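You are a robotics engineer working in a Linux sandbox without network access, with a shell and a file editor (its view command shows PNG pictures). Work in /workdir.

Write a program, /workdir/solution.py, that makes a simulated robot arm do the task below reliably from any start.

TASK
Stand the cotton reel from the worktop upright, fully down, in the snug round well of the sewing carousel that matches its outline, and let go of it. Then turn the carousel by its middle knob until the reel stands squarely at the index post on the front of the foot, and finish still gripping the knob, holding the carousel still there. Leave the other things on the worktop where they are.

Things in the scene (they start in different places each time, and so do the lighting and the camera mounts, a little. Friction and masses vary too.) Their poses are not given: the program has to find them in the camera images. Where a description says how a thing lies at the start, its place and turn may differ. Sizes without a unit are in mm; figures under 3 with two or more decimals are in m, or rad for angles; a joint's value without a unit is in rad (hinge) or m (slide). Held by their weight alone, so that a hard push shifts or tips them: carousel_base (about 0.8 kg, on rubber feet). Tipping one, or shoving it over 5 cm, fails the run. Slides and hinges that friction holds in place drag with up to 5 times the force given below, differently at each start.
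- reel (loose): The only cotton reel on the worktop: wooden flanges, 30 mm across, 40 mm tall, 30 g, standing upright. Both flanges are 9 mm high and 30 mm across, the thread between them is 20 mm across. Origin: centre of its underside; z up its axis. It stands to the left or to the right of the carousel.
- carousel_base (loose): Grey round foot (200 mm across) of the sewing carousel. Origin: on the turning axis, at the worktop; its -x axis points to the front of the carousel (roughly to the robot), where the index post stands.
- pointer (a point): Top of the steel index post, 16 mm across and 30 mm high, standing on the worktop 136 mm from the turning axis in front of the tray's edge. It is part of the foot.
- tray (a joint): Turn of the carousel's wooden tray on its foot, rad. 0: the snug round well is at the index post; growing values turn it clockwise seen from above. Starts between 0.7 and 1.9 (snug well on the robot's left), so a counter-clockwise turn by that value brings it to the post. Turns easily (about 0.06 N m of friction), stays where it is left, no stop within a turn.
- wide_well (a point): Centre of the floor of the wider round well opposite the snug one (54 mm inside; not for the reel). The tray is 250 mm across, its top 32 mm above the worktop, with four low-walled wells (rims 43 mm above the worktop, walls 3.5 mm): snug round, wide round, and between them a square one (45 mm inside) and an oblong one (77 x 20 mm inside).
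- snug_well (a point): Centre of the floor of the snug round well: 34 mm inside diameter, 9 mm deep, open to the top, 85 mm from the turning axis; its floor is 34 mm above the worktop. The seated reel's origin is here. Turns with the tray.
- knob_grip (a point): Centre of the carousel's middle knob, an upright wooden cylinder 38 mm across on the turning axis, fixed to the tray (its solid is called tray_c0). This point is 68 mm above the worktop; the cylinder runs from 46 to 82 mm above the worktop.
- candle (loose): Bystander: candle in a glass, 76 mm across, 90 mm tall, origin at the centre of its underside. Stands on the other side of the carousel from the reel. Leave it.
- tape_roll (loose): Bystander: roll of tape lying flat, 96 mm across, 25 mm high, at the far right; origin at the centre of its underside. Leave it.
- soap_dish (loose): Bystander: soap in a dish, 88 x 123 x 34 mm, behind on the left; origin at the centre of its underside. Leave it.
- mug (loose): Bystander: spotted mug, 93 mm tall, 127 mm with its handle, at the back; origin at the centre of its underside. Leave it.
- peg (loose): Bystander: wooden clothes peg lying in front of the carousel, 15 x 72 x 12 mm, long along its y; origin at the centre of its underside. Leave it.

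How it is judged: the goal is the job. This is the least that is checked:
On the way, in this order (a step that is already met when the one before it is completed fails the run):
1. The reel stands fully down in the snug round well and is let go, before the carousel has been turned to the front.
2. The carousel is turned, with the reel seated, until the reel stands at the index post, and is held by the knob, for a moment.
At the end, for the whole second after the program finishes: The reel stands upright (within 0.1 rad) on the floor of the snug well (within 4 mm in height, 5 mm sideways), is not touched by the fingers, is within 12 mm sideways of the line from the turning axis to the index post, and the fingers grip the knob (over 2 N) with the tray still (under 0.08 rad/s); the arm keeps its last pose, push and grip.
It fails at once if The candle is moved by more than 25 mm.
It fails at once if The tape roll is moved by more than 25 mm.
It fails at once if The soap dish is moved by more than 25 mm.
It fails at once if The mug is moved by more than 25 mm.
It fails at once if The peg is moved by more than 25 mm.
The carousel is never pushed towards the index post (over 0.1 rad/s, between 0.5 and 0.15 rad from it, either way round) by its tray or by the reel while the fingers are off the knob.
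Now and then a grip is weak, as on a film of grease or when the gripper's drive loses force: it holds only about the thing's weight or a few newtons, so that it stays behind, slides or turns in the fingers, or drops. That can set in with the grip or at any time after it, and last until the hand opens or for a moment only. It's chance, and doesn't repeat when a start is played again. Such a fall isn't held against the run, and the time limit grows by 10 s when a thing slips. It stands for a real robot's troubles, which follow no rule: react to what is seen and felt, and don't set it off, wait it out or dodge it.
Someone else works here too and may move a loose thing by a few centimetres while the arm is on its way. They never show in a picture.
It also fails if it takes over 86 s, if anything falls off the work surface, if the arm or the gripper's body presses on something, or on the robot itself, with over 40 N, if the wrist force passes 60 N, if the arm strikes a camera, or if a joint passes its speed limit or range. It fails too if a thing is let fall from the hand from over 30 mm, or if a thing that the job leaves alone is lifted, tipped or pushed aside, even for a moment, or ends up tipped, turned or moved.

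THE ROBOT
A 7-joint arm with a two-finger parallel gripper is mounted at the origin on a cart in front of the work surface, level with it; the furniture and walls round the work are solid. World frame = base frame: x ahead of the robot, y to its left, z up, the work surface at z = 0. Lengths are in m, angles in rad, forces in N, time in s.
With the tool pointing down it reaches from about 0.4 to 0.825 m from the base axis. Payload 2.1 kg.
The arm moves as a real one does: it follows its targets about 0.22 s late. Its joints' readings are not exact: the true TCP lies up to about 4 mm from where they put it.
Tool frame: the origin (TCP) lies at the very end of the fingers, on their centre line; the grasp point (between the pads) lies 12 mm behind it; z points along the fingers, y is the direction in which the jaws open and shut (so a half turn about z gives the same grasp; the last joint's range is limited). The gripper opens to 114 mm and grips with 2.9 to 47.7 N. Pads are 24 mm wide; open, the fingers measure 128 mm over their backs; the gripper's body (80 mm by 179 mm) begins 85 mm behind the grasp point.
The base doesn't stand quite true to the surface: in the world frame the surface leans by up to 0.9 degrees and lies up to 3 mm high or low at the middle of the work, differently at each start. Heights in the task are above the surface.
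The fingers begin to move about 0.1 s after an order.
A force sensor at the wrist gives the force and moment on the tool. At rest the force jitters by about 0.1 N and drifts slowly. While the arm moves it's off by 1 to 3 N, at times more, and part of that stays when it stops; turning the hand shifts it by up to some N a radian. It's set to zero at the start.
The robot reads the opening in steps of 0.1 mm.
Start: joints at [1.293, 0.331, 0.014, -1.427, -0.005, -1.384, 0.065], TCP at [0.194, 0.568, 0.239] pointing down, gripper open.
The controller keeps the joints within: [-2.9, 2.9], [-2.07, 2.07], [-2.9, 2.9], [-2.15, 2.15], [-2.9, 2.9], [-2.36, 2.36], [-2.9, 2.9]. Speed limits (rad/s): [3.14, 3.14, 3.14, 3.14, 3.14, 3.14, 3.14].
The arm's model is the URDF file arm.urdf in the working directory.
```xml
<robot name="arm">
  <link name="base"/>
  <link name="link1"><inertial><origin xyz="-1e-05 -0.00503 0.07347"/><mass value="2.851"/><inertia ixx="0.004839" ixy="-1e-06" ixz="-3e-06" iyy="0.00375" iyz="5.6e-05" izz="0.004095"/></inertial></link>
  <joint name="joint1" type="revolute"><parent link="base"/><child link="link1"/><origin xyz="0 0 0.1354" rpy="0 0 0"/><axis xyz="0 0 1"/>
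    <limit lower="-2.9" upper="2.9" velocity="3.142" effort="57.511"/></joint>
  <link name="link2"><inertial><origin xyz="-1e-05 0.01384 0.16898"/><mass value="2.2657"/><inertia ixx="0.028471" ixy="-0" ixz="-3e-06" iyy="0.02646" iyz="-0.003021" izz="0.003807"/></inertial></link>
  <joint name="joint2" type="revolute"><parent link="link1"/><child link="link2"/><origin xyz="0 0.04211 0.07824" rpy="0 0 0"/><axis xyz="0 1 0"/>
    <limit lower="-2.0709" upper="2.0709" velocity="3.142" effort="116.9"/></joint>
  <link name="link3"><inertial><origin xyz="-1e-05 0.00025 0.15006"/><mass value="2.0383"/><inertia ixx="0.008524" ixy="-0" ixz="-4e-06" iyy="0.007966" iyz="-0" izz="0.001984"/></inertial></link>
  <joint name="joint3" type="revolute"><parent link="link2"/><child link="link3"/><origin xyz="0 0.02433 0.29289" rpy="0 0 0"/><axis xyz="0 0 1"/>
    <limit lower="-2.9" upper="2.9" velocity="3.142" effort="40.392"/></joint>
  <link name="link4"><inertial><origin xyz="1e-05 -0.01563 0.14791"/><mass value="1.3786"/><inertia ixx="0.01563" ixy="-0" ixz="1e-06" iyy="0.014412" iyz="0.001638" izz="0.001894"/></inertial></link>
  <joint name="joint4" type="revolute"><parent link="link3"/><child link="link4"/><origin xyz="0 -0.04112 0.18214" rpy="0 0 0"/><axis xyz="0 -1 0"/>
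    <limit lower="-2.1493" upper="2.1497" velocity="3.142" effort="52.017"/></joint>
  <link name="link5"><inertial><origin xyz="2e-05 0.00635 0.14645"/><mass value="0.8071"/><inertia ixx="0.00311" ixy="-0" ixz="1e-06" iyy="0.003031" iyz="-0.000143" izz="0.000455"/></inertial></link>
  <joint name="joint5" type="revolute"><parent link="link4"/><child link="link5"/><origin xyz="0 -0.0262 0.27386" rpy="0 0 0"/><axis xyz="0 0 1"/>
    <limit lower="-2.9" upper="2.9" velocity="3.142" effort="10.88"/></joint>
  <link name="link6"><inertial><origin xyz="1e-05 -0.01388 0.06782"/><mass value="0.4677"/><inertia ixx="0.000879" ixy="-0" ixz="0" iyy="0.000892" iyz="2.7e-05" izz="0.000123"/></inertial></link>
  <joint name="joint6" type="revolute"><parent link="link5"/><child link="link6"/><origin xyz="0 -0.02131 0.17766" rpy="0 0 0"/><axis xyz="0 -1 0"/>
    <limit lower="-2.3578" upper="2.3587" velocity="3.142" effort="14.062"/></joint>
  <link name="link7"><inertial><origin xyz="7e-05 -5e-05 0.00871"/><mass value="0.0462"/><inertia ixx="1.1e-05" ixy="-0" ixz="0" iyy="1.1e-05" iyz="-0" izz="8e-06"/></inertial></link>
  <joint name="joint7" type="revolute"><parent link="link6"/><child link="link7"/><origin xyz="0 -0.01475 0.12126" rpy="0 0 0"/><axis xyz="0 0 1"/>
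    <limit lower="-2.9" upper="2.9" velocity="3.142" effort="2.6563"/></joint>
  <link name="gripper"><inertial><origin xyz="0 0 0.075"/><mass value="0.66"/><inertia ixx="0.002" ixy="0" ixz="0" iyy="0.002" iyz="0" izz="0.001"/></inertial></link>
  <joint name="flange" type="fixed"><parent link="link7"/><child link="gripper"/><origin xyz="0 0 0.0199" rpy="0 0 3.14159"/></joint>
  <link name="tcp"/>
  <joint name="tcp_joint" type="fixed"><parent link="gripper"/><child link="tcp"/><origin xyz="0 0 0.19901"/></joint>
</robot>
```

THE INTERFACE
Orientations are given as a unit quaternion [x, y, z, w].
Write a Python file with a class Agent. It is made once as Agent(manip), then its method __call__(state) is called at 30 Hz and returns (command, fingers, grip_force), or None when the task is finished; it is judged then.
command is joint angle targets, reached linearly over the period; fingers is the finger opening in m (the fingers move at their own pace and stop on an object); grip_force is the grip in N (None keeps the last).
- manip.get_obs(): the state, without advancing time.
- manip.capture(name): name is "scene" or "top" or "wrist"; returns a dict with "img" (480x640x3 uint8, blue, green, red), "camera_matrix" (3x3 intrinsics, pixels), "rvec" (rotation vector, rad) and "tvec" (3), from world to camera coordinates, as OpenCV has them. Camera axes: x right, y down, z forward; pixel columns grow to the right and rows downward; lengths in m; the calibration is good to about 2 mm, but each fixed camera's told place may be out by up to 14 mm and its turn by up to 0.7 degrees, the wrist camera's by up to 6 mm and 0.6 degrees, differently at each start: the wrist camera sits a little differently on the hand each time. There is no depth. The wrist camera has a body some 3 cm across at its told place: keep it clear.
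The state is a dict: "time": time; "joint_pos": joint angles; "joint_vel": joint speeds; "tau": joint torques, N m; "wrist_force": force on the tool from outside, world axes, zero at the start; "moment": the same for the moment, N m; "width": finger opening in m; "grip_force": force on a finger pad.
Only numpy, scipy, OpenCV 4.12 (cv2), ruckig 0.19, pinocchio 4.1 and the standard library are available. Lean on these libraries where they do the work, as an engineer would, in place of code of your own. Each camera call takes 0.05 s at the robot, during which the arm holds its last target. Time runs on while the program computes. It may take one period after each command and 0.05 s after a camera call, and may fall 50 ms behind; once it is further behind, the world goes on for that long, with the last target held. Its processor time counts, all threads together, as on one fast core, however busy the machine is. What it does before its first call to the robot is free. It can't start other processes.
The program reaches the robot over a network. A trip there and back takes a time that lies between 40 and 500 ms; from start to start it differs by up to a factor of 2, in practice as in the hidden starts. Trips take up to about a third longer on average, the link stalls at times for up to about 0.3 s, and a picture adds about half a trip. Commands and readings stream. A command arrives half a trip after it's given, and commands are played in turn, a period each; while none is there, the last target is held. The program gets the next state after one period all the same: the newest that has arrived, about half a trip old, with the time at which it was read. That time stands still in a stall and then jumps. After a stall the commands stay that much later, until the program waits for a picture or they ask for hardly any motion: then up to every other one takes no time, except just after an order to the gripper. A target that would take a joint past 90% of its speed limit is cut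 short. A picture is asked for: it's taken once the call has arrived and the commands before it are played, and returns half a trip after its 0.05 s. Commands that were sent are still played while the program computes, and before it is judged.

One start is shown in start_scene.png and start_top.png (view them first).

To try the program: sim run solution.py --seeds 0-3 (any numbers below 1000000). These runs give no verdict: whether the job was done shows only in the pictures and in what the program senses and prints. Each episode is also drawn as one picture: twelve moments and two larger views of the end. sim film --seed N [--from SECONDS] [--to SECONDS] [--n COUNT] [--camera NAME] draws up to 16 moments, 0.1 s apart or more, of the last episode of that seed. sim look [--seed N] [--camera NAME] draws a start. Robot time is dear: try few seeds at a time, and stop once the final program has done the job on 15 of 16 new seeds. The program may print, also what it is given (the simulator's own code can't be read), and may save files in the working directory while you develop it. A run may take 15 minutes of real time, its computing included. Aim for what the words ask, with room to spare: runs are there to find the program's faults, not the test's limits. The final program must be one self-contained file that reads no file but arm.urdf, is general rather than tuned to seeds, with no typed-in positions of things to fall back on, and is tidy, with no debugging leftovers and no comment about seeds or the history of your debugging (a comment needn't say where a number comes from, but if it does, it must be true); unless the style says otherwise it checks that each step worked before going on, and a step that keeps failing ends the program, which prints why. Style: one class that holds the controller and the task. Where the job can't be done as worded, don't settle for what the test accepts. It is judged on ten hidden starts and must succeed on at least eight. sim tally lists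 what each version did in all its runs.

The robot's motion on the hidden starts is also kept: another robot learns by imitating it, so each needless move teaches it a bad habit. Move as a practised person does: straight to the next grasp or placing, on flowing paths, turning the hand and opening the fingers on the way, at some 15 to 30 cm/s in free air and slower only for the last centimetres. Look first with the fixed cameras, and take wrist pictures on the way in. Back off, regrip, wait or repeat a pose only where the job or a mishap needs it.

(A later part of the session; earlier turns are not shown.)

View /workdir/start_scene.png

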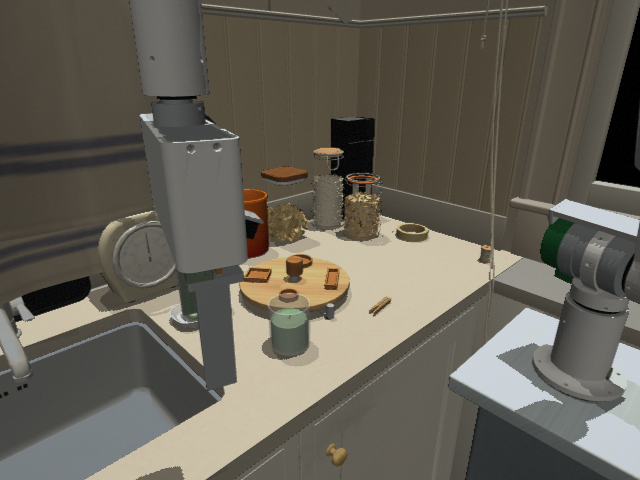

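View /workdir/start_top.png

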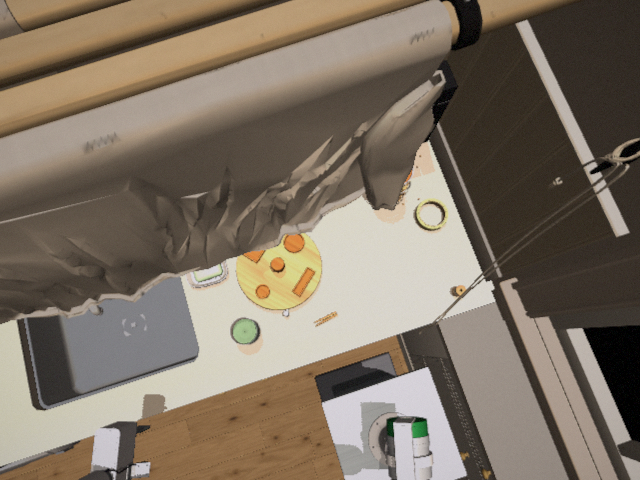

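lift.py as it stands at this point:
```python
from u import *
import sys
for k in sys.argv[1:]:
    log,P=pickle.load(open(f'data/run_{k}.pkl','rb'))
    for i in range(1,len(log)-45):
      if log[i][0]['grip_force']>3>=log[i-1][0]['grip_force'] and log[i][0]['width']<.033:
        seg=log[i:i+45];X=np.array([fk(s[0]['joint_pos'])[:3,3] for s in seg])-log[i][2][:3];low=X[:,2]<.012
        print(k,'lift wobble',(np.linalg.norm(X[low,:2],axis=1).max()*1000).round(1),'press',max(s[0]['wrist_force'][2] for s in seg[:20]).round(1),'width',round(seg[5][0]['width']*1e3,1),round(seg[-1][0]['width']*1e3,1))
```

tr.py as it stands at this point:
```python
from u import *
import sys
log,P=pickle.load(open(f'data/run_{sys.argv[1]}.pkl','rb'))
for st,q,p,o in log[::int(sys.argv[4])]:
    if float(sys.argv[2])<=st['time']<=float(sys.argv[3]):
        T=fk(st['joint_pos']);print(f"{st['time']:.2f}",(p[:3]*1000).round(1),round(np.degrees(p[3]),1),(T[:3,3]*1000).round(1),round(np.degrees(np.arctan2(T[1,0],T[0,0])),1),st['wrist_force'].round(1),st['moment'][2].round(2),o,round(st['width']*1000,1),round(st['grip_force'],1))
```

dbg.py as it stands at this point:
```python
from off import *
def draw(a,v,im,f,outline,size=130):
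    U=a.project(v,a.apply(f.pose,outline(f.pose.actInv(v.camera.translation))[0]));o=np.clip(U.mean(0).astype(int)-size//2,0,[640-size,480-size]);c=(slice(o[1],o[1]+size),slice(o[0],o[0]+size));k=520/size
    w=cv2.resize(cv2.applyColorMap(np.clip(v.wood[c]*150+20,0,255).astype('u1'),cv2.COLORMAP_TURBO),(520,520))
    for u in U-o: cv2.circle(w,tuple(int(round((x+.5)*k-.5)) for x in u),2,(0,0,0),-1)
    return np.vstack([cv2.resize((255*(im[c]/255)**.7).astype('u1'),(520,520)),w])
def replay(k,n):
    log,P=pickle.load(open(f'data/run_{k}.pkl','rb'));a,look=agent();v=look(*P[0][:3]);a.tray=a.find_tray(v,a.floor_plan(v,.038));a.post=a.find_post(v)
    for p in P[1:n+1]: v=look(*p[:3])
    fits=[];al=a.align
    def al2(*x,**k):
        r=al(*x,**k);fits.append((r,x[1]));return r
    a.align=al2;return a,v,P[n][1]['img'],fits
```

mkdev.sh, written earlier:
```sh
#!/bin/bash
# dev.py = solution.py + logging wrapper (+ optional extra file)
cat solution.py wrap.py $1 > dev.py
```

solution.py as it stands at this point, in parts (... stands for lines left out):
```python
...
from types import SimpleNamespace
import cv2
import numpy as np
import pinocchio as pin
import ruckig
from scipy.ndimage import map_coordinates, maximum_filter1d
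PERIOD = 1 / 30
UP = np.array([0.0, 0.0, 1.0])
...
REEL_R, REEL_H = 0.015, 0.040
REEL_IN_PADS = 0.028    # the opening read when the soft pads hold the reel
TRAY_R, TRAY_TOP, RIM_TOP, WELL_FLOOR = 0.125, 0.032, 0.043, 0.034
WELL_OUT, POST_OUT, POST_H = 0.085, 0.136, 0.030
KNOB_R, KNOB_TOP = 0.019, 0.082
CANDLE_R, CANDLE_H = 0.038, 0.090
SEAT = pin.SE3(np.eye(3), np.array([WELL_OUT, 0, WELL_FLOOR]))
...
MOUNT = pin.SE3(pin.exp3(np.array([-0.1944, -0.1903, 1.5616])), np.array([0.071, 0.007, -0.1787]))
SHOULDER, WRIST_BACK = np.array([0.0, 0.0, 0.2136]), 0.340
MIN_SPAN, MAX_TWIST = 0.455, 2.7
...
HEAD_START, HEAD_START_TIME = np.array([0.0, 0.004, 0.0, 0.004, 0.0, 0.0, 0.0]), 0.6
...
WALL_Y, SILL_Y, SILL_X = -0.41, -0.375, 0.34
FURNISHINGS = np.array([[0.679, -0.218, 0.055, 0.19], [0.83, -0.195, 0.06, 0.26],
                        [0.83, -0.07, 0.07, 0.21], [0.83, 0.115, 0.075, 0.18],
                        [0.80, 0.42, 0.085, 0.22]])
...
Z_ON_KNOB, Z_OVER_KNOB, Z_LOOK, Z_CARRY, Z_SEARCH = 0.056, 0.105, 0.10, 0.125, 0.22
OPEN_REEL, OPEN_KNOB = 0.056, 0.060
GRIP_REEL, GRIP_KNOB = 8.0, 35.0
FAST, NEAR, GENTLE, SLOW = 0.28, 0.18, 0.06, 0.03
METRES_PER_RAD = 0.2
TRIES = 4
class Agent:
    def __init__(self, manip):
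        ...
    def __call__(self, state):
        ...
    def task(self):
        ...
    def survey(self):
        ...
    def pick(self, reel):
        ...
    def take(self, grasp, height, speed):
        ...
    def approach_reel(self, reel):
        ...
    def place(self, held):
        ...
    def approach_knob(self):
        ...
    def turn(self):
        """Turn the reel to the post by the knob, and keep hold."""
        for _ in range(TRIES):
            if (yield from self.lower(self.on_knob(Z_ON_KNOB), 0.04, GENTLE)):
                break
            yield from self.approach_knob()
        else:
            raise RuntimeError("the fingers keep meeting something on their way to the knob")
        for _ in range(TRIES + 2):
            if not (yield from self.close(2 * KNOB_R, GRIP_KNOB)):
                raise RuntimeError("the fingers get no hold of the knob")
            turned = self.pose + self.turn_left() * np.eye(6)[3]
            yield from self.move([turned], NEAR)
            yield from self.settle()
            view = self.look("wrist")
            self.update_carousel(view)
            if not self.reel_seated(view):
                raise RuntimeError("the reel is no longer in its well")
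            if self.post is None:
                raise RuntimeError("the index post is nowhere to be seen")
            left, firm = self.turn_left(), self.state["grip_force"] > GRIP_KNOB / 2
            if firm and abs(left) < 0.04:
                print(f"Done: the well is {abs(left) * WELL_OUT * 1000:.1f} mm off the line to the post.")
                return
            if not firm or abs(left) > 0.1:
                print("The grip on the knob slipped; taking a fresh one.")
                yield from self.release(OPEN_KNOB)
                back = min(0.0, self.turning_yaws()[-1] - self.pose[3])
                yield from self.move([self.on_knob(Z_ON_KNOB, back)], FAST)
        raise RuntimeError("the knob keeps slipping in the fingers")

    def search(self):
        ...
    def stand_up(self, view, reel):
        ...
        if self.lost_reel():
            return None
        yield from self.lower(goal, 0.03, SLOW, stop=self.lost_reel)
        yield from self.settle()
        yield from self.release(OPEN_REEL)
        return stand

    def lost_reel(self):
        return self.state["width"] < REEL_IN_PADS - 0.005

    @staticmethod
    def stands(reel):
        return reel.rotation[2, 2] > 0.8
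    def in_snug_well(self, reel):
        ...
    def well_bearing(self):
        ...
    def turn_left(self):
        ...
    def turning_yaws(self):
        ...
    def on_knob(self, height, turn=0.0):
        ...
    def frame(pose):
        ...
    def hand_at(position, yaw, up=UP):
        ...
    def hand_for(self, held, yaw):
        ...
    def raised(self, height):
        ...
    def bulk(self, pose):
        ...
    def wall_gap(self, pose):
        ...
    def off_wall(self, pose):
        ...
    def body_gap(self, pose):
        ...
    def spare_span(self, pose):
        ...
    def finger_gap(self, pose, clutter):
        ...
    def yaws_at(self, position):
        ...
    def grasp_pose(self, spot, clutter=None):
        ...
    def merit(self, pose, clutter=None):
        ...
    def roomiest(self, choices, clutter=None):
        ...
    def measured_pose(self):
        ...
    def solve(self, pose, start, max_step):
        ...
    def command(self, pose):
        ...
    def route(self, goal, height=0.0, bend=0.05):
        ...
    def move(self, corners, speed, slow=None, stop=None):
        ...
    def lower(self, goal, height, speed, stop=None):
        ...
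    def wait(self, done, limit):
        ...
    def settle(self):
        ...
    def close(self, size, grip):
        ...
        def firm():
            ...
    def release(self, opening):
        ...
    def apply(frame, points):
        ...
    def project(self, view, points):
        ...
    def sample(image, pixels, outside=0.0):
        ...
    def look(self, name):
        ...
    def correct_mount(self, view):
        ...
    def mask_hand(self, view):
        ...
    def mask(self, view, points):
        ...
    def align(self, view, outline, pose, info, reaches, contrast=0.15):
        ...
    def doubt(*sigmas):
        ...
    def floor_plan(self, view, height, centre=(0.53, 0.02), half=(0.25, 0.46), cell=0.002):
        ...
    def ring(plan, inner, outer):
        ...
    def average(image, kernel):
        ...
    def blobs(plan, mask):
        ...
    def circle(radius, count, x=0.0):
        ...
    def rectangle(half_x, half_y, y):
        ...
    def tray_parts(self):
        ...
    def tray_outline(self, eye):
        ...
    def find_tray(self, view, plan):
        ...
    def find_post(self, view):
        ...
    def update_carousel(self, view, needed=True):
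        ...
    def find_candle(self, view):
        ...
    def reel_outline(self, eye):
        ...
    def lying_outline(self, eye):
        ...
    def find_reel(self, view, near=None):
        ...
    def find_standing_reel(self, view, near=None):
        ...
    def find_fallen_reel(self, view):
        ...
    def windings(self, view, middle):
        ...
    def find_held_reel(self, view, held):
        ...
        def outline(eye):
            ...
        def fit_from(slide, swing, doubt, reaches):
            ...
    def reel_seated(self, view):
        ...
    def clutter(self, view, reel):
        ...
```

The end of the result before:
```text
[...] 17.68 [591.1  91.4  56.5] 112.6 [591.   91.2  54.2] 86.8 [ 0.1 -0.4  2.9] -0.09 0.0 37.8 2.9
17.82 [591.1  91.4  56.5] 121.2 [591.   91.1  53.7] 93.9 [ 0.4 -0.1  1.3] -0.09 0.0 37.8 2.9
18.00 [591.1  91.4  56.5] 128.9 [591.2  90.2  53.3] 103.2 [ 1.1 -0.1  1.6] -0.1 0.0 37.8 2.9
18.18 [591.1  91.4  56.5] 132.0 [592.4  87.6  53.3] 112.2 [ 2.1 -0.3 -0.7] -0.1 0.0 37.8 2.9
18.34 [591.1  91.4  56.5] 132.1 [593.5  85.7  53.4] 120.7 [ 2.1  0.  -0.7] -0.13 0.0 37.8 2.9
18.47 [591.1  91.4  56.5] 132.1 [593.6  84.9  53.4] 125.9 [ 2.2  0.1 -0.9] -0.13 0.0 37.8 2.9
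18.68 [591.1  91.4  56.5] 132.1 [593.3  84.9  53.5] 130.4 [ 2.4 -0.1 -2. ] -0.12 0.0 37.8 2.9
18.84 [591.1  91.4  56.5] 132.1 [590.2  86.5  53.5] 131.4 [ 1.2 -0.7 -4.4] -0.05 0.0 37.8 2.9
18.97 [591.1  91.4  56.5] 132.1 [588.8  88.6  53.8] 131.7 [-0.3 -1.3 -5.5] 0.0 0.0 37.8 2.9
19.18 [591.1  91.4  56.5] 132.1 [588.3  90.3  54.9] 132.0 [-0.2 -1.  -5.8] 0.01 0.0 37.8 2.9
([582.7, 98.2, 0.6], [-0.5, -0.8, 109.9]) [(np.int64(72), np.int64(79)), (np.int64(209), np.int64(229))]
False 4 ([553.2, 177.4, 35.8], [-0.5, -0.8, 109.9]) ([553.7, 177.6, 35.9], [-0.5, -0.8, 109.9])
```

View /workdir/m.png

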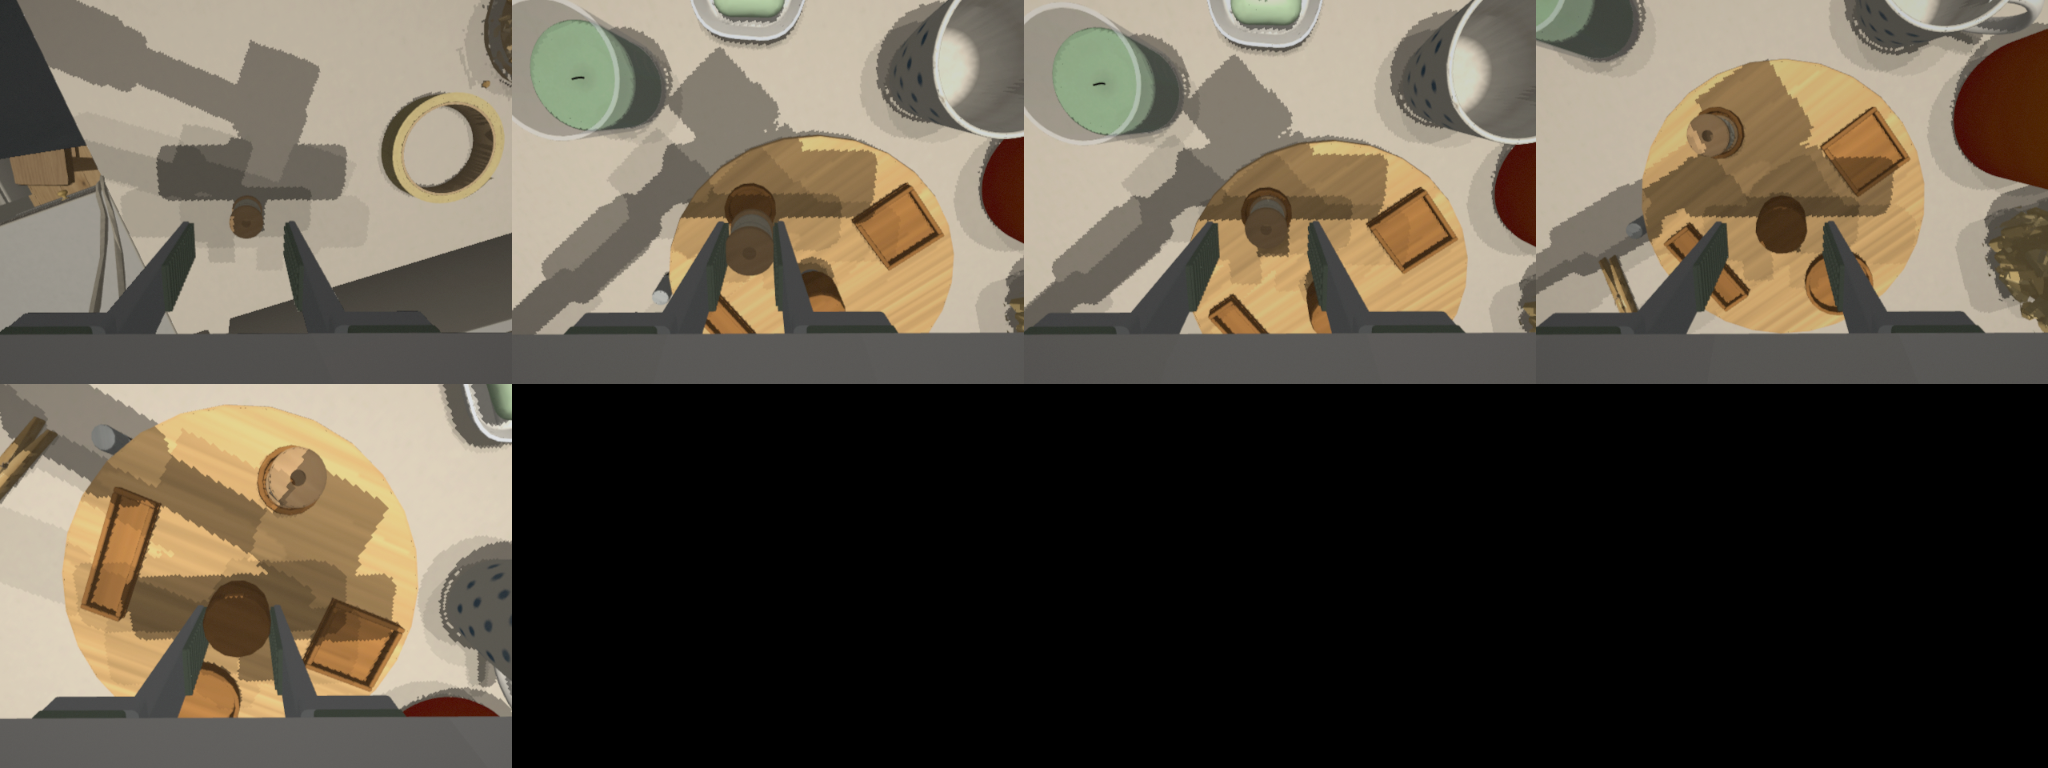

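```bash
cd /workdir; cat edh.py > ed.py; cat >> ed.py <<'E'
cut("            turned = self.pose + self.turn_left()","                print(\"The grip on the knob",'''            yield from self.move([self.pose + self.turn_left() * np.eye(6)[3]], NEAR, stop=self.knob_loose)
            yield from self.settle()
            view = self.look("wrist")
            self.update_carousel(view)
            left = self.turn_left()
            if abs(left) < 0.04 and not self.knob_loose():
                if self.post is None:
                    raise RuntimeError("the index post is nowhere to be seen")
                if not self.reel_seated(view):
                    raise RuntimeError("the reel is no longer seen in its well")
                print(f"Done: the well is {abs(left) * WELL_OUT * 1000:.1f} mm off the line to the post.")
                return
            if abs(left) > 0.1 or self.knob_loose():
''')
rep("    def lost_reel(self):",'''    def knob_loose(self):
        return self.state["grip_force"] < GRIP_KNOB / 2

    def lost_reel(self):''')
open('solution.py','w').write(s)
E
python3 ed.py; cat > mishap3.py <<'E'

_close=_A.close;_kl=_A.knob_loose
def _c(s,size,grip):
    r=yield from _close(s,size,grip)
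    if grip>20:
        s._k=getattr(s,'_k',0)+1
        if s._k==1:s.grip=2.9
    return r
Agent.close=_c;Agent.knob_loose=lambda s:s._k>1 and _kl(s)
E
F='find_post\|cpu [0-9][0-9]ms\|fits\|grasp_pose'; ./mkdev.sh mishap3.py; sim run dev.py --seeds 7 | grep -v "$F"; awk 'length>120' solution.py; sed -n 335,480p solution.py
```

```text
seed 7: ran (24.48 s, 0.2 s of it while the program computed)
  peaks (forces smoothed over 0.04 s; joint_speed as a share of its limit): {'wrist_N': 12.4, 'joint_speed': 0.4}
  printed:
        find_tray ([594.5, 89.6, 0.0], [-0.0, -0.0, 108.7])
      t=0.00 cpu 109ms
        find_reel ([382.8, -294.7, -6.9], [0.8, -0.3, -0.0])
      t=4.60 cpu 110ms
        find_held_reel ([1.2, -0.2, 18.6], [-179.8, 1.2, 0.0])
        find_tray ([591.3, 92.7, 0.9], [-0.6, -1.1, 108.2])
        find_tray ([591.6, 92.2, 0.5], [-0.7, -0.8, 108.3])
        reel_seated True
        find_tray ([590.1, 92.1, 0.6], [-0.5, -0.8, 108.4])
    The grip on the knob slipped; taking a fresh one.
        find_tray ([590.0, 91.9, 0.5], [-1.0, -0.0, 167.9])
        reel_seated True
    Done: the well is 1.8 mm off the line to the post.
    log 30517 end 22.6083 grip 35.0 F [-5.9 -0.2 11.4]
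seed 7 drawn, picture: /workdir/pics/film_33_7.png
1 run
        body = [(x, y, z) for x in (-0.04, 0, 0.04) for y in np.linspace(-0.09, 0.09, 9) for z in (-0.093, -0.14)]
        camera = [(x, y, -0.16) for x in (0.06, 0.09) for y in (-0.012, 0.026)]
        wrist = [(x, y, z) for x in (-0.04, 0.04) for y in (-0.04, 0.04) for z in (-0.2, -0.28, -0.38)]
        return self.apply(self.frame(pose), np.array(body + camera + wrist))

    def wall_gap(self, pose):
        x, y, _ = self.bulk(pose).T
        return (y - np.where(x < SILL_X, SILL_Y, WALL_Y)).min()

    def off_wall(self, pose):
        return pose + max(0.0, 0.02 - self.wall_gap(pose)) * np.eye(6)[1]

    def body_gap(self, pose):
        points = self.bulk(pose)[:, None]
        beside = np.linalg.norm(points[..., :2] - self.obstacles[:, :2], axis=2) - self.obstacles[:, 2]
        above = points[..., 2] - self.obstacles[:, 3]
        return min(np.maximum(beside, 2 * above).min(), self.wall_gap(pose))

    def spare_span(self, pose):
        return np.linalg.norm(self.frame(pose).act(-WRIST_BACK * UP) - SHOULDER) - MIN_SPAN

    def finger_gap(self, pose, clutter):
        """Room between the open fingers' tips and the nearest of the points `clutter`."""
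        if clutter is None or not len(clutter):
            return np.inf
        local = np.abs((clutter - pose[:2]) @ pin.exp3(pose[3] * UP)[:2, :2])
        return np.linalg.norm(np.maximum(local - [0.012, OPEN_REEL / 2 + 0.007], 0), axis=1).min()

    def yaws_at(self, position):
        """The present yaw, if the last joint allows it at `position`, and a spread of others."""
        yaws = np.arctan2(position[1], position[0]) + np.linspace(-MAX_TWIST, MAX_TWIST, 55)
        return np.r_[np.clip(self.pose[3], yaws[0], yaws[-1]), yaws]

    def grasp_pose(self, spot, clutter=None):
        """Pads on the top flange of a reel at `spot`, the hand turned or leant only as far as room demands."""
        poses = []
        for lean in (0.0, 0.17, 0.33, 0.5):
            ups = [(yaw, pin.exp3(yaw * UP) @ [np.sin(lean), 0, np.cos(lean)]) for yaw in self.yaws_at(spot)]
            poses += [self.hand_at(spot + 0.035 * UP - 0.014 * up, yaw, up) for yaw, up in ups]
            poses = [max(poses, key=lambda pose: self.merit(pose, clutter))]
            if self.merit(poses[0], clutter) > 0.009:
                break
        return poses[0]

    def merit(self, pose, clutter=None):
        """Room for the hand and the elbow, up to what is plenty, less a little for turning and leaning."""
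        room = min(self.body_gap(pose), 2.5 * self.finger_gap(pose, clutter), 0.015 + 5 * self.spare_span(pose), 0.025)
        return room - 0.007 * abs(pose[3] - self.pose[3]) - 0.01 * np.linalg.norm(pose[4:])

    def roomiest(self, choices, clutter=None):
        """Of (pose, anything) pairs, the best whose pose is clear and can be reached from above."""
        for choice in sorted(choices, key=lambda c: -self.merit(c[0], clutter)):
            goal, q = choice[0], self.q
            over = np.r_[goal[:2], Z_CARRY, goal[3:]]
            if min(self.body_gap(goal), self.finger_gap(goal, clutter)) < 0.002:
                continue
            for pose in np.vstack([np.linspace(self.pose, over, 60), np.linspace(over, goal, 15)]):
                q = self.solve(pose, q, 0.15)
                if q is None:
                    break
            else:
                return choice
        raise RuntimeError("there is no room to stand the fallen reel up")

    # ------------------------------------------------------------------ motion

    def measured_pose(self):
        pin.framesForwardKinematics(self.model, self.data, np.array(self.state["joint_pos"]))
        tool = self.data.oMf[self.tcp]
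        pose = self.hand_at(tool.translation, 0.0, -tool.rotation[:, 2])
        ahead = pin.exp3(-np.r_[pose[4:], 0]) @ tool.rotation[:, 0]
        near = 0.0 if self.pose is None else self.pose[3]
        pose[3] = near + (np.arctan2(ahead[1], ahead[0]) - near + np.pi) % (2 * np.pi) - np.pi
        return pose

    def solve(self, pose, start, max_step):
        """Joint angles for `pose` near `start`, keeping the elbow up; None if there are none."""
        goal, q = self.frame(pose), start
        for _ in range(3):
            jacobian = pin.computeFrameJacobian(self.model, self.data, q, self.tcp, pin.LOCAL_WORLD_ALIGNED)
            tool = pin.updateFramePlacement(self.model, self.data, self.tcp)
            error = np.r_[goal.translation - tool.translation, pin.log3(goal.rotation @ tool.rotation.T)]
            posture = -0.01 * q[2] * np.eye(7)[2]
            q = q + posture + np.linalg.lstsq(jacobian, error - jacobian @ posture, rcond=None)[0]
            q = np.clip(q, self.model.lowerPositionLimit + 0.02, self.model.upperPositionLimit - 0.02)
        return q if np.linalg.norm(error) < 0.005 and np.abs(q - start).max() < max_step else None

    def command(self, pose):
        q = self.solve(pose, self.q, 2.7 * PERIOD)
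        if q is None:
            raise RuntimeError("the hand's path leaves the arm's reach")
        self.q, self.pose = q, pose

    def route(self, goal, height=0.0, bend=0.05):
        """Corners of a path to `goal`: up first if the hand is low, round the base, no lower than `height`."""
        corners, start, end = [], self.pose, np.r_[goal[:2], max(goal[2], height), goal[3:]]
        if start[2] < end[2] - 0.01:
            start = self.raised(end[2] - start[2])
            corners.append((start, bend))
        spare = [self.spare_span(pose) for pose in np.linspace(start, end, 15)]
        short = min(0.03, spare[0], spare[-1]) - min(spare)
        if short > 0.005:
            corner = (start + end) / 2
            corner[:2] *= 1 + 2.8 * short / np.linalg.norm(corner[:2])
            corners.append((corner, 0.4 * np.linalg.norm((end - start)[:2])))
        if height > goal[2]:
            corners.append((end, bend))
        return corners + [goal]

    def move(self, corners, speed, slow=None, stop=None):
        """Follow a path with rounded corners: [(pose, bend), ..., goal]; False if `stop` ends it.

        `slow` is (length, speed) of the last stretch.
        """
        scale = np.r_[1, 1, 1, [METRES_PER_RAD] * 3]
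        points, goal = [self.pose], corners[-1]
        t = np.linspace(0, 1, 41)[:, None]
        for (corner, bend), after in zip(corners[:-1], [c[0] for c in corners[1:-1]] + [goal]):
            ends = [corner + (p - corner) * min(0.9, bend / max(np.linalg.norm((p - corner) * scale), 1e-9))
                    for p in (points[-1], after)]
            points.extend((1 - t) ** 2 * ends[0] + 2 * t * (1 - t) * corner + t ** 2 * ends[1])
        points = np.array(points + [goal])
        along = np.r_[0, np.cumsum(np.linalg.norm(np.diff(points, axis=0) * scale, axis=1))]
        stretches = [(along[-1], speed, 0.0)]
        if slow:
            stretches = [(along[-1], slow[1], 0.0)]
            if along[-1] > slow[0] + 0.01:
                stretches.insert(0, (along[-1] - slow[0], speed, slow[1]))

        timer, now, step = ruckig.Ruckig(1, PERIOD), ruckig.InputParameter(1), ruckig.OutputParameter(1)
        now.max_acceleration, now.max_jerk = [0.7], [5.0]
        for end, top_speed, end_speed in stretches:
            now.target_position, now.max_velocity, now.target_velocity = [end], [top_speed], [end_speed]
            result = ruckig.Result.Working
            while result == ruckig.Result.Working:
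                if stop and stop():
                    now.control_interface, now.target_velocity = ruckig.ControlInterface.Velocity, [0.0]
                result = timer.update(now, step)
                step.pass_to_input(now)
                self.command(np.array([np.interp(step.new_position[0], along, p) for p in points.T]))
                yield
            if now.control_interface == ruckig.ControlInterface.Velocity:
                return False
        return True

    def lower(self, goal, height, speed, stop=None):
```

```bash
cd /workdir; sim run solution.py --seeds 100-107
```

```text
seed 100: ran (22.27 s, 0.18 s of it while the program computed)
  peaks (forces smoothed over 0.04 s; joint_speed as a share of its limit): {'wrist_N': 13.62, 'joint_speed': 0.38}
  printed:
    Done: the well is 1.6 mm off the line to the post.
seed 101: ran (19.26 s, 0.12 s of it while the program computed)
  peaks (forces smoothed over 0.04 s; joint_speed as a share of its limit): {'wrist_N': 11.2, 'joint_speed': 0.27}
  printed:
    Done: the well is 0.8 mm off the line to the post.
seed 102: ran (21.87 s, 0.09 s of it while the program computed)
  peaks (forces smoothed over 0.04 s; joint_speed as a share of its limit): {'wrist_N': 13.95, 'joint_speed': 0.34}; upsets: ['reel was moved 26 mm at 4.3 s']
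  printed:
    Done: the well is 0.6 mm off the line to the post.
seed 103: ran (22.67 s, 0.25 s of it while the program computed)
  peaks (forces smoothed over 0.04 s; joint_speed as a share of its limit): {'wrist_N': 10.95, 'joint_speed': 0.27}; upsets: ['reel was moved 18 mm at 4.8 s']
  printed:
    Done: the well is 1.1 mm off the line to the post.
seed 104: ran (18.14 s, 0.05 s of it while the program computed)
  peaks (forces smoothed over 0.04 s; joint_speed as a share of its limit): {'wrist_N': 9.95, 'joint_speed': 0.27}
  printed:
    Done: the well is 0.7 mm off the line to the post.
seed 105: ran (21.82 s, 0.48 s of it while the program computed)
  peaks (forces smoothed over 0.04 s; joint_speed as a share of its limit): {'wrist_N': 15.82, 'joint_speed': 0.22}; upsets: ['reel was moved 29 mm at 2.1 s']
  printed:
    The reel caught on the rim; lifting it for another look.
    The reel caught on the rim; lifting it for another look.
    The reel caught on the rim; lifting it for another look.
    The reel caught on the rim; lifting it for another look.
    Stopped: the reel keeps catching on the well's rim
seed 106: ran (22.54 s, 0.09 s of it while the program computed)
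  peaks (forces smoothed over 0.04 s; joint_speed as a share of its limit): {'wrist_N': 13.55, 'joint_speed': 0.29}
  printed:
    Done: the well is 1.9 mm off the line to the post.
seed 107: ran (19.52 s, 0.23 s of it while the program computed)
  peaks (forces smoothed over 0.04 s; joint_speed as a share of its limit): {'wrist_N': 11.28, 'joint_speed': 0.27}
  printed:
    Done: the well is 1.0 mm off the line to the post.
seed 100 drawn, picture: /workdir/pics/film_41_100.png
seed 101 drawn, picture: /workdir/pics/film_41_101.png
seed 102 drawn, picture: /workdir/pics/film_41_102.png
seed 103 drawn, picture: /workdir/pics/film_41_103.png
seed 104 drawn, picture: /workdir/pics/film_41_104.png
seed 105 drawn, picture: /workdir/pics/film_41_105.png
seed 106 drawn, picture: /workdir/pics/film_41_106.png
seed 107 drawn, picture: /workdir/pics/film_41_107.png
8 run
```

```bash
cd /workdir; ./mkdev.sh; sim run dev.py --seeds 105 | grep -v find_post; k=$(ls -t data | head -1 | tr -dc 0-9); python3 lift.py $k; python3 tr.py $k 4.5 11 4;  python3 -c "
from dbg import *
O=[]
a,v,im,fits=replay($k,2);a.find_reel(v);O.append(draw(a,v,im,*fits[0]))
for n in (3,4):
  a,v,im,fits=replay($k,n);print(ps(a.find_held_reel(v,pin.SE3(np.diag([1.,-1,-1]),np.array([0,0,.021])))))
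  f=max(fits,key=lambda f:f[0].good.sum());O.append(draw(a,v,im,*f,150))
cv2.imwrite('m.png',np.hstack(O))"
```

View /workdir/m.png

```text
seed 105: ran (16.87 s, 0.14 s of it while the program computed)
  peaks (forces smoothed over 0.04 s; joint_speed as a share of its limit): {'wrist_N': 11.59, 'joint_speed': 0.27}; upsets: ['reel was moved 29 mm at 2.0 s']
  printed:
        find_tray ([577.0, 4.3, 0.0], [0.0, -0.0, 112.4])
        grasp_pose ([71.0, 0.0, 0.0], 277)
      t=0.00 cpu 152ms
        fits 81/85 81/112 250/302
        find_reel ([346.7, 402.7, 0.5], [0.0, 0.3, 0.0])
        grasp_pose ([71.0, 0.0, 0.0], 270)
      t=2.32 cpu 27ms
        fits 77/90 109/112
        find_held_reel ([0.7, -0.5, 18.8], [-179.4, -0.0, 0.0])
        find_tray ([565.2, -11.6, 0.9], [-0.0, -0.7, 112.9])
      t=6.97 cpu 43ms
        fits 80/90 49/121 55/57 99/100 62/113
        find_tray ([565.5, -12.2, 1.3], [0.4, -0.4, 112.9])
        reel_seated True
      t=10.72 cpu 63ms
        fits 88/90 76/78 215/233 35/108
        find_tray ([564.7, -12.1, 1.4], [-0.2, -0.6, 180.0])
        reel_seated True
    Done: the well is 0.3 mm off the line to the post.
      t=14.96 cpu 78ms
    log 78821 end 14.9583 grip 35.0 F [-3.1 -0.2 11.4]
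        fits 80/90 65/77 182/210 42/114
seed 105 drawn, picture: /workdir/pics/film_42_105.png
1 run
78821 lift wobble 1.0 press 3.0 width 27.8 27.8
4.57 [346.7 402.7  21.5] 71.3 [346.8 402.8  22. ] 71.3 [ 0.1 -0.  -0.1] 0.01 0.0 35.9 0.0
4.72 [346.7 402.7  22.3] 71.3 [346.8 402.8  21.8] 71.3 [ 0.1 -0.1  0.7] -0.02 0.0 27.8 8.0
4.88 [346.7 402.7  31.4] 71.3 [346.8 402.8  21.8] 71.3 [-0.2 -0.1  1. ] -0.0 0.0 27.8 8.0
5.01 [346.7 402.7  52.8] 71.3 [346.8 402.9  21.8] 71.3 [-0.3 -0.4  2. ] 0.0 0.0 27.8 8.0
5.13 [347.1 402.2  85.9] 71.3 [346.8 402.8  21.8] 71.3 [-0.5 -0.4  3. ] -0.0 0.0 27.8 8.0
5.27 [356.4 387.1 117.3] 71.3 [346.4 402.4  24.5] 71.3 [ 0.2 -0.  -0.9] 0.01 0.0 27.8 8.0
5.39 [375.3 356.5 125. ] 71.3 [346.6 402.6  37.4] 71.3 [-0.5 -0.6 -1.1] 0.01 0.0 27.8 8.0
5.51 [395.  324.8 125. ] 71.3 [347.6 403.8  57.4] 71.3 [-0.9  0.1 -0.5] 0.01 0.0 27.8 8.0
5.68 [414.6 293.  125. ] 71.3 [352.  398.7  94.5] 71.4 [-0.3  0.8 -0.8] 0.0 0.0 27.8 8.0
5.78 [434.2 261.3 125. ] 71.3 [359.8 386.3 109.2] 71.5 [-0.7  0.7  0.4] 0.0 0.0 27.8 8.0
5.94 [453.9 229.5 125. ] 71.3 [381.8 352.1 122.4] 71.4 [-0.3  0.3 -0.2] 0.0 0.0 27.8 8.0
6.08 [473.5 197.8 125. ] 71.3 [402.6 319.6 125.2] 71.4 [ 0.2  0.2 -0.3] 0.0 0.0 27.8 8.0
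6.22 [493.2 166.  125. ] 71.3 [422.2 288.  125.9] 71.4 [-0.2  0.2 -0.9] -0.0 0.0 27.8 8.0
6.34 [512.8 134.3 125. ] 71.3 [439.7 258.6 126.3] 71.4 [ 0.1  0.1 -0.5] 0.01 0.0 27.8 8.0
6.46 [531.9 103.4 121.5] 71.3 [454.2 230.4 126.1] 71.5 [-1.3  0.7  0.6] 0.0 0.0 27.8 8.0
6.62 [543.   85.4 103.5] 71.3 [477.3 193.2 126.2] 71.5 [-0.4 -0.5 -0. ] 0.0 0.0 27.8 8.0
6.72 [544.6  82.9  87.6] 71.3 [493.2 167.6 126.3] 71.5 [-0.5  0.3  0.7] 0.0 0.0 27.8 8.0
6.88 [544.6  82.9  83.1] 71.3 [516.6 130.4 125. ] 71.4 [ 0.5  0.3 -0.1] 0.01 0.0 27.8 8.0
7.47 [544.4  82.7  83. ] 71.3 [544.9  83.9  85.3] 71.3 [-0.  -0.1 -0.1] -0.02 0.0 27.8 8.0
7.61 [541.1  77.8  83. ] 71.3 [544.1  83.4  83.9] 71.3 [ 0.2  0.1 -0.2] -0.01 0.0 27.8 8.0
7.73 [534.5  68.2  82.4] 71.3 [544.3  83.3  83.4] 71.3 [ 0.1  0.1 -0.4] -0.0 0.0 27.8 8.0
7.83 [532.4  65.3  76.7] 71.3 [544.4  83.1  83.2] 71.3 [ 0.1  0.1 -0.2] -0.0 0.0 27.8 8.0
8.00 [532.4  65.3  72.7] 71.3 [542.6  82.5  81.1] 71.5 [ 0.3  0.  -0.4] 0.01 0.0 27.8 8.0
8.09 [532.4  65.3  68.7] 71.3 [541.1  79.   81. ] 71.5 [ 0.3 -0.1 -0.6] 0.01 0.0 27.8 8.0
8.27 [532.4  65.3  64.7] 71.3 [534.5  68.   79.6] 71.2 [ 0.1  0.1 -0.6] -0.01 0.0 27.8 8.0
8.41 [532.4  65.3  60.7] 71.3 [532.7  64.9  75.8] 71.1 [-0.   0.2 -0.4] -0.01 0.0 27.8 8.0
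8.53 [532.4  65.3  56.7] 71.3 [532.5  65.2  73.3] 71.2 [ 0.   0.1 -0.4] -0.01 0.0 27.8 8.0
8.67 [532.4  65.3  54.7] 71.3 [532.9  65.4  70.5] 71.3 [ 0.  -0.2 -0.1] 0.0 0.0 27.8 8.0
8.80 [532.4  65.3  54.7] 71.3 [532.7  65.5  66.1] 71.3 [-0.  -0.2  0. ] -0.0 0.0 27.8 8.0
8.94 [532.4  65.3  54.7] 71.3 [532.5  65.5  61.2] 71.3 [ 0.1  0.  -0.1] 0.01 0.0 27.8 8.0
9.03 [532.4  65.3  54.7] 71.3 [532.4  65.4  58.3] 71.3 [ 0.2  0.  -0.7] 0.01 0.0 27.8 8.0
9.21 [532.4  65.3  54.7] 71.3 [532.4  65.3  55.6] 71.3 [ 0.  -0.2 -0.2] -0.01 0.06 27.8 8.0
9.34 [532.4  65.3  54.7] 71.3 [532.6  65.5  55.2] 71.3 [0.1 0.2 0.8] 0.0 0.06 27.8 8.0
9.47 [532.4  65.3  54.7] 71.3 [532.6  65.6  55.2] 71.3 [-0.2  0.2  1.6] -0.0 0.06 27.8 8.0
9.61 [532.4  65.3  54.8] 71.3 [532.7  65.6  54.8] 71.3 [ 0.  0. -0.] -0.01 0.06 32.4 0.0
9.70 [532.4  65.3  58.6] 71.3 [532.3  65.5  54.5] 71.3 [0.2 0.  0. ] -0.01 0.06 43.4 0.0
9.88 [532.4  65.3  73.7] 71.3 [532.3  65.3  54.5] 71.3 [ 0.3 -0.   0.1] -0.01 0.06 59.2 0.0
9.98 [533.8  61.9  96.3] 71.3 [532.3  65.3  54.5] 71.3 [ 0.1  0.  -0. ] 0.0 0.06 60.0 0.0
10.13 [542.   42.7 105.9] 71.3 [531.6  65.1  54.4] 71.3 [-0.  0.  0.] -0.0 0.06 60.0 0.0
10.28 [551.4  20.7 105.9] 71.3 [529.1  64.7  61.1] 71.3 [-0.2 -0.  -0.5] 0.02 0.06 60.0 0.0
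10.37 [560.1   0.3 105.9] 71.3 [530.5  64.7  73. ] 71.3 [-0.1 -0.1 -0. ] -0.01 0.06 60.0 0.0
10.53 [564.9 -10.9 105.9] 71.3 [537.1  56.4  95.2] 71.5 [0.1 0.6 1.3] 0.01 0.06 60.0 0.0
10.68 [565.7 -12.8 105.9] 71.3 [545.8  37.7 104.4] 71.5 [-0.5  0.6  0.1] 0.0 0.06 60.0 0.0
([0.7, -0.5, 18.9], [-179.4, -0.0, -0.0])
([7.5, 3.4, 22.9], [-179.7, -7.2, -0.0])
```

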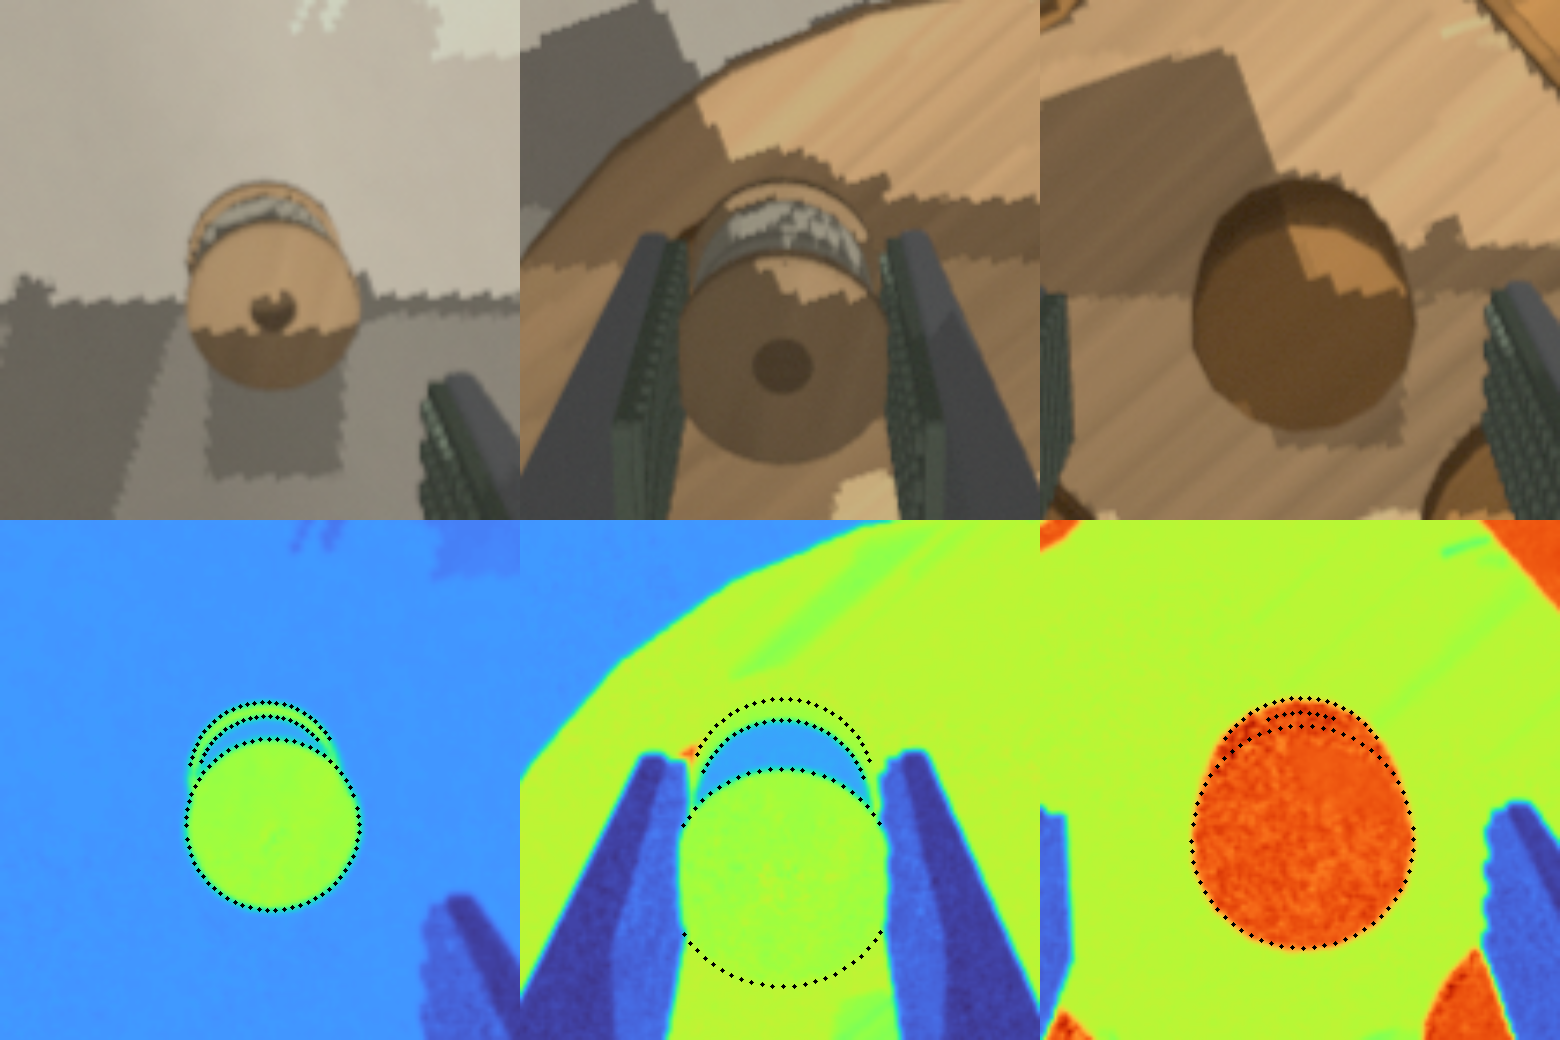

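View /workdir/pics/film_41_105.png

```bash
cd /workdir; python3 -c "
from dbg import *
for k in (78821,28771,42181,26956):
  a,v,im,fits=replay(k,3 if k!=26956 else 5)
  print(ps(a.find_held_reel(v,pin.SE3(np.diag([1.,-1,-1]),np.array([0,0,.003])))))
  for f,_ in sorted(fits,key=lambda f:-f[0].good.sum())[:12]:print('  ',f.good.sum(),ps(v.tool.inverse()*f.pose))
"
```

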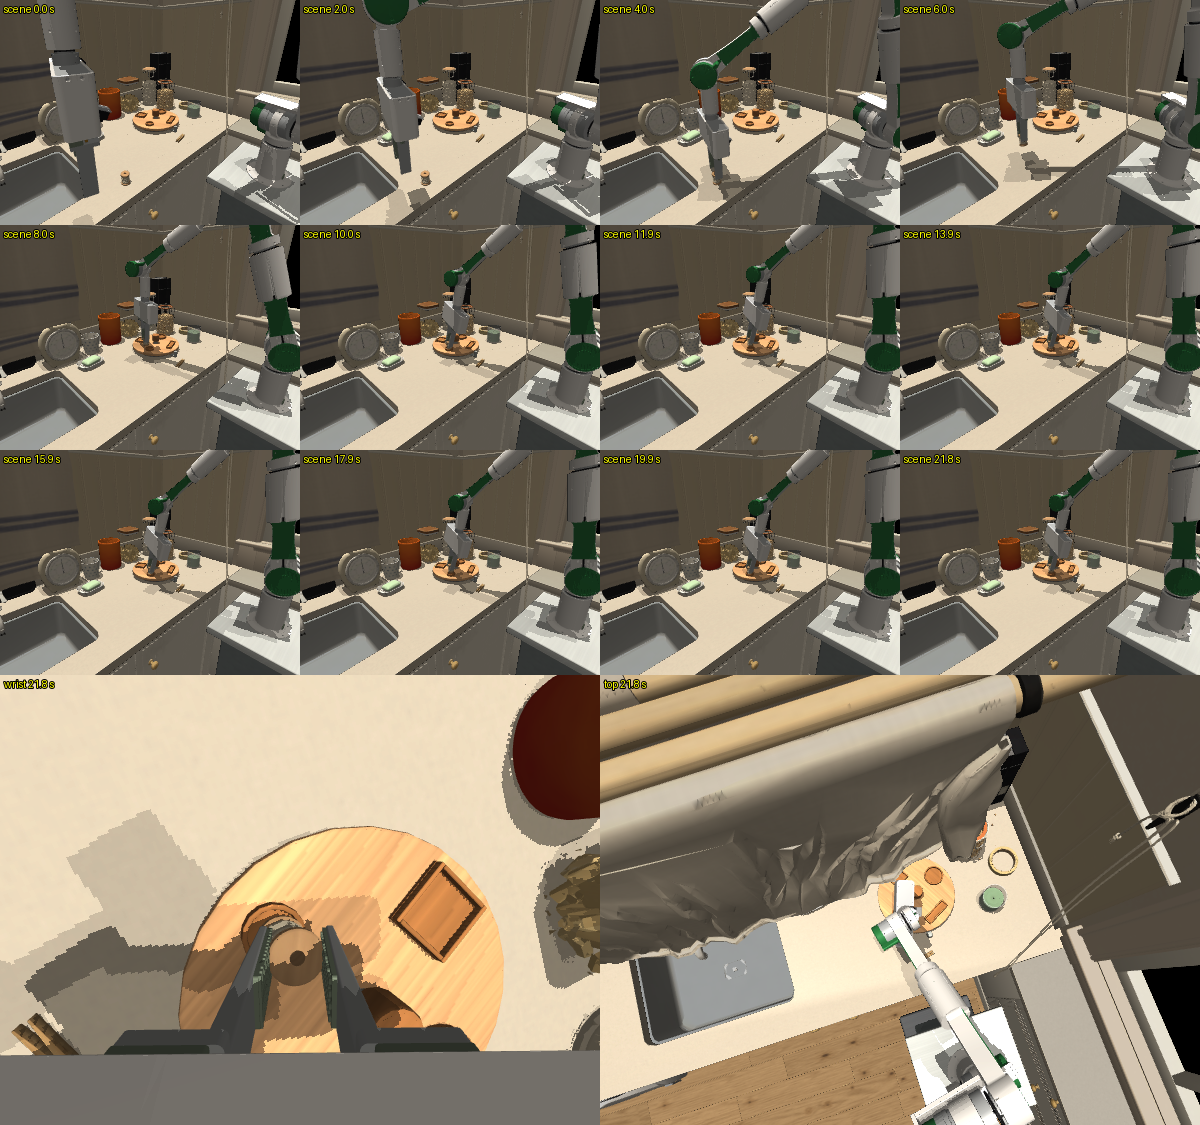

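```text
([1.2, -0.5, 17.2], [-179.3, -0.2, -0.0])
   50 ([2.5, -0.4, 12.4], [-179.4, -0.5, -0.0])
   50 ([1.9, -0.5, 14.9], [-179.3, -0.3, -0.1])
   49 ([1.2, -0.5, 17.2], [-179.3, -0.2, -0.0])
   47 ([-3.4, -0.6, 18.3], [-179.2, -6.2, 0.0])
   44 ([-1.3, -2.1, 14.1], [-176.8, -5.1, -0.6])
   43 ([-0.9, -1.4, 10.9], [-177.7, -6.0, -0.6])
   42 ([-1.5, -0.9, 12.4], [-178.5, -6.2, -0.1])
   40 ([0.0, 0.7, 8.4], [179.0, -5.9, 0.5])
   34 ([-0.7, 11.2, 10.5], [163.1, -5.1, 1.6])
   33 ([-0.7, 11.6, 7.0], [162.5, -6.5, 2.1])
   33 ([-2.2, -0.9, 12.5], [-178.5, -7.2, 0.0])
   33 ([0.3, 2.4, 11.8], [176.5, -3.9, 0.4])
([0.9, -0.2, 17.0], [-179.3, -0.2, -0.0])
   68 ([0.9, -0.2, 17.0], [-179.3, -0.2, -0.0])
   67 ([2.2, -0.1, 12.3], [-179.2, -0.5, -0.1])
   67 ([1.4, -0.2, 15.1], [-179.2, -0.3, -0.1])
   49 ([-3.9, -0.5, 19.2], [-179.0, -6.0, 0.0])
   45 ([4.6, -0.5, 6.1], [-177.7, 4.6, -0.1])
   44 ([-2.5, -0.4, 14.5], [-178.9, -6.2, -0.1])
   44 ([-3.1, -0.4, 15.2], [-179.0, -6.8, 0.0])
   42 ([5.3, -0.5, 4.0], [-177.9, 5.2, -0.2])
   41 ([6.8, 0.3, 13.9], [-179.7, 6.7, -0.0])
   39 ([-0.8, -1.4, 10.0], [-177.1, -5.7, -0.6])
   38 ([-0.6, 2.3, 15.1], [177.1, -3.1, 0.3])
   37 ([-0.4, 1.9, 11.5], [177.8, -4.6, 0.5])
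([1.8, -0.6, 17.8], [-178.8, 0.1, 0.0])
   71 ([1.8, -0.6, 17.8], [-178.8, 0.1, 0.0])
   70 ([2.5, -0.6, 15.2], [-178.9, -0.0, -0.1])
   67 ([1.4, -0.9, 18.3], [-178.4, -0.1, -0.0])
   60 ([4.1, -0.3, 9.6], [-179.1, 0.2, -0.1])
   49 ([-3.1, -0.7, 19.3], [-178.9, -6.1, 0.0])
   45 ([7.9, -0.6, 15.0], [-178.8, 7.4, -0.1])
   42 ([6.0, 0.1, 6.5], [179.9, 6.1, 0.0])
   41 ([0.2, -1.7, 10.6], [-177.0, -5.5, -0.1])
   38 ([6.7, 0.1, 3.4], [-179.4, 5.8, -0.0])
   37 ([6.9, 0.2, 4.2], [179.9, 8.5, 0.0])
   36 ([2.4, -2.0, 4.4], [-176.2, -5.5, -0.6])
   35 ([3.6, 1.5, -0.5], [178.5, -6.2, 0.6])
([2.3, 11.1, 18.0], [163.1, 1.7, -0.5])
   46 ([2.3, 11.1, 18.0], [163.1, 1.7, -0.5])
   34 ([0.8, 9.2, 8.0], [165.2, -5.3, 1.6])
   31 ([0.1, 9.2, 10.5], [165.6, -5.0, 1.0])
   29 ([11.1, 2.5, 21.6], [174.7, 15.0, 0.2])
   28 ([-1.9, 6.2, 19.2], [169.8, -4.0, 0.4])
   28 ([-0.1, 6.9, 14.9], [168.6, -3.5, 0.6])
   26 ([3.3, 8.6, 0.9], [168.2, -0.8, 0.1])
   25 ([-1.2, -11.7, 6.5], [-161.9, -7.7, -2.5])
   24 ([-3.5, -1.4, -2.8], [-177.6, -8.6, 0.0])
   23 ([-0.5, -1.0, -11.3], [-177.8, -5.7, 0.1])
   23 ([3.0, 9.2, 1.9], [163.9, -0.6, 0.2])
   23 ([-0.8, -11.2, 8.5], [-163.6, -6.7, -2.1])
```

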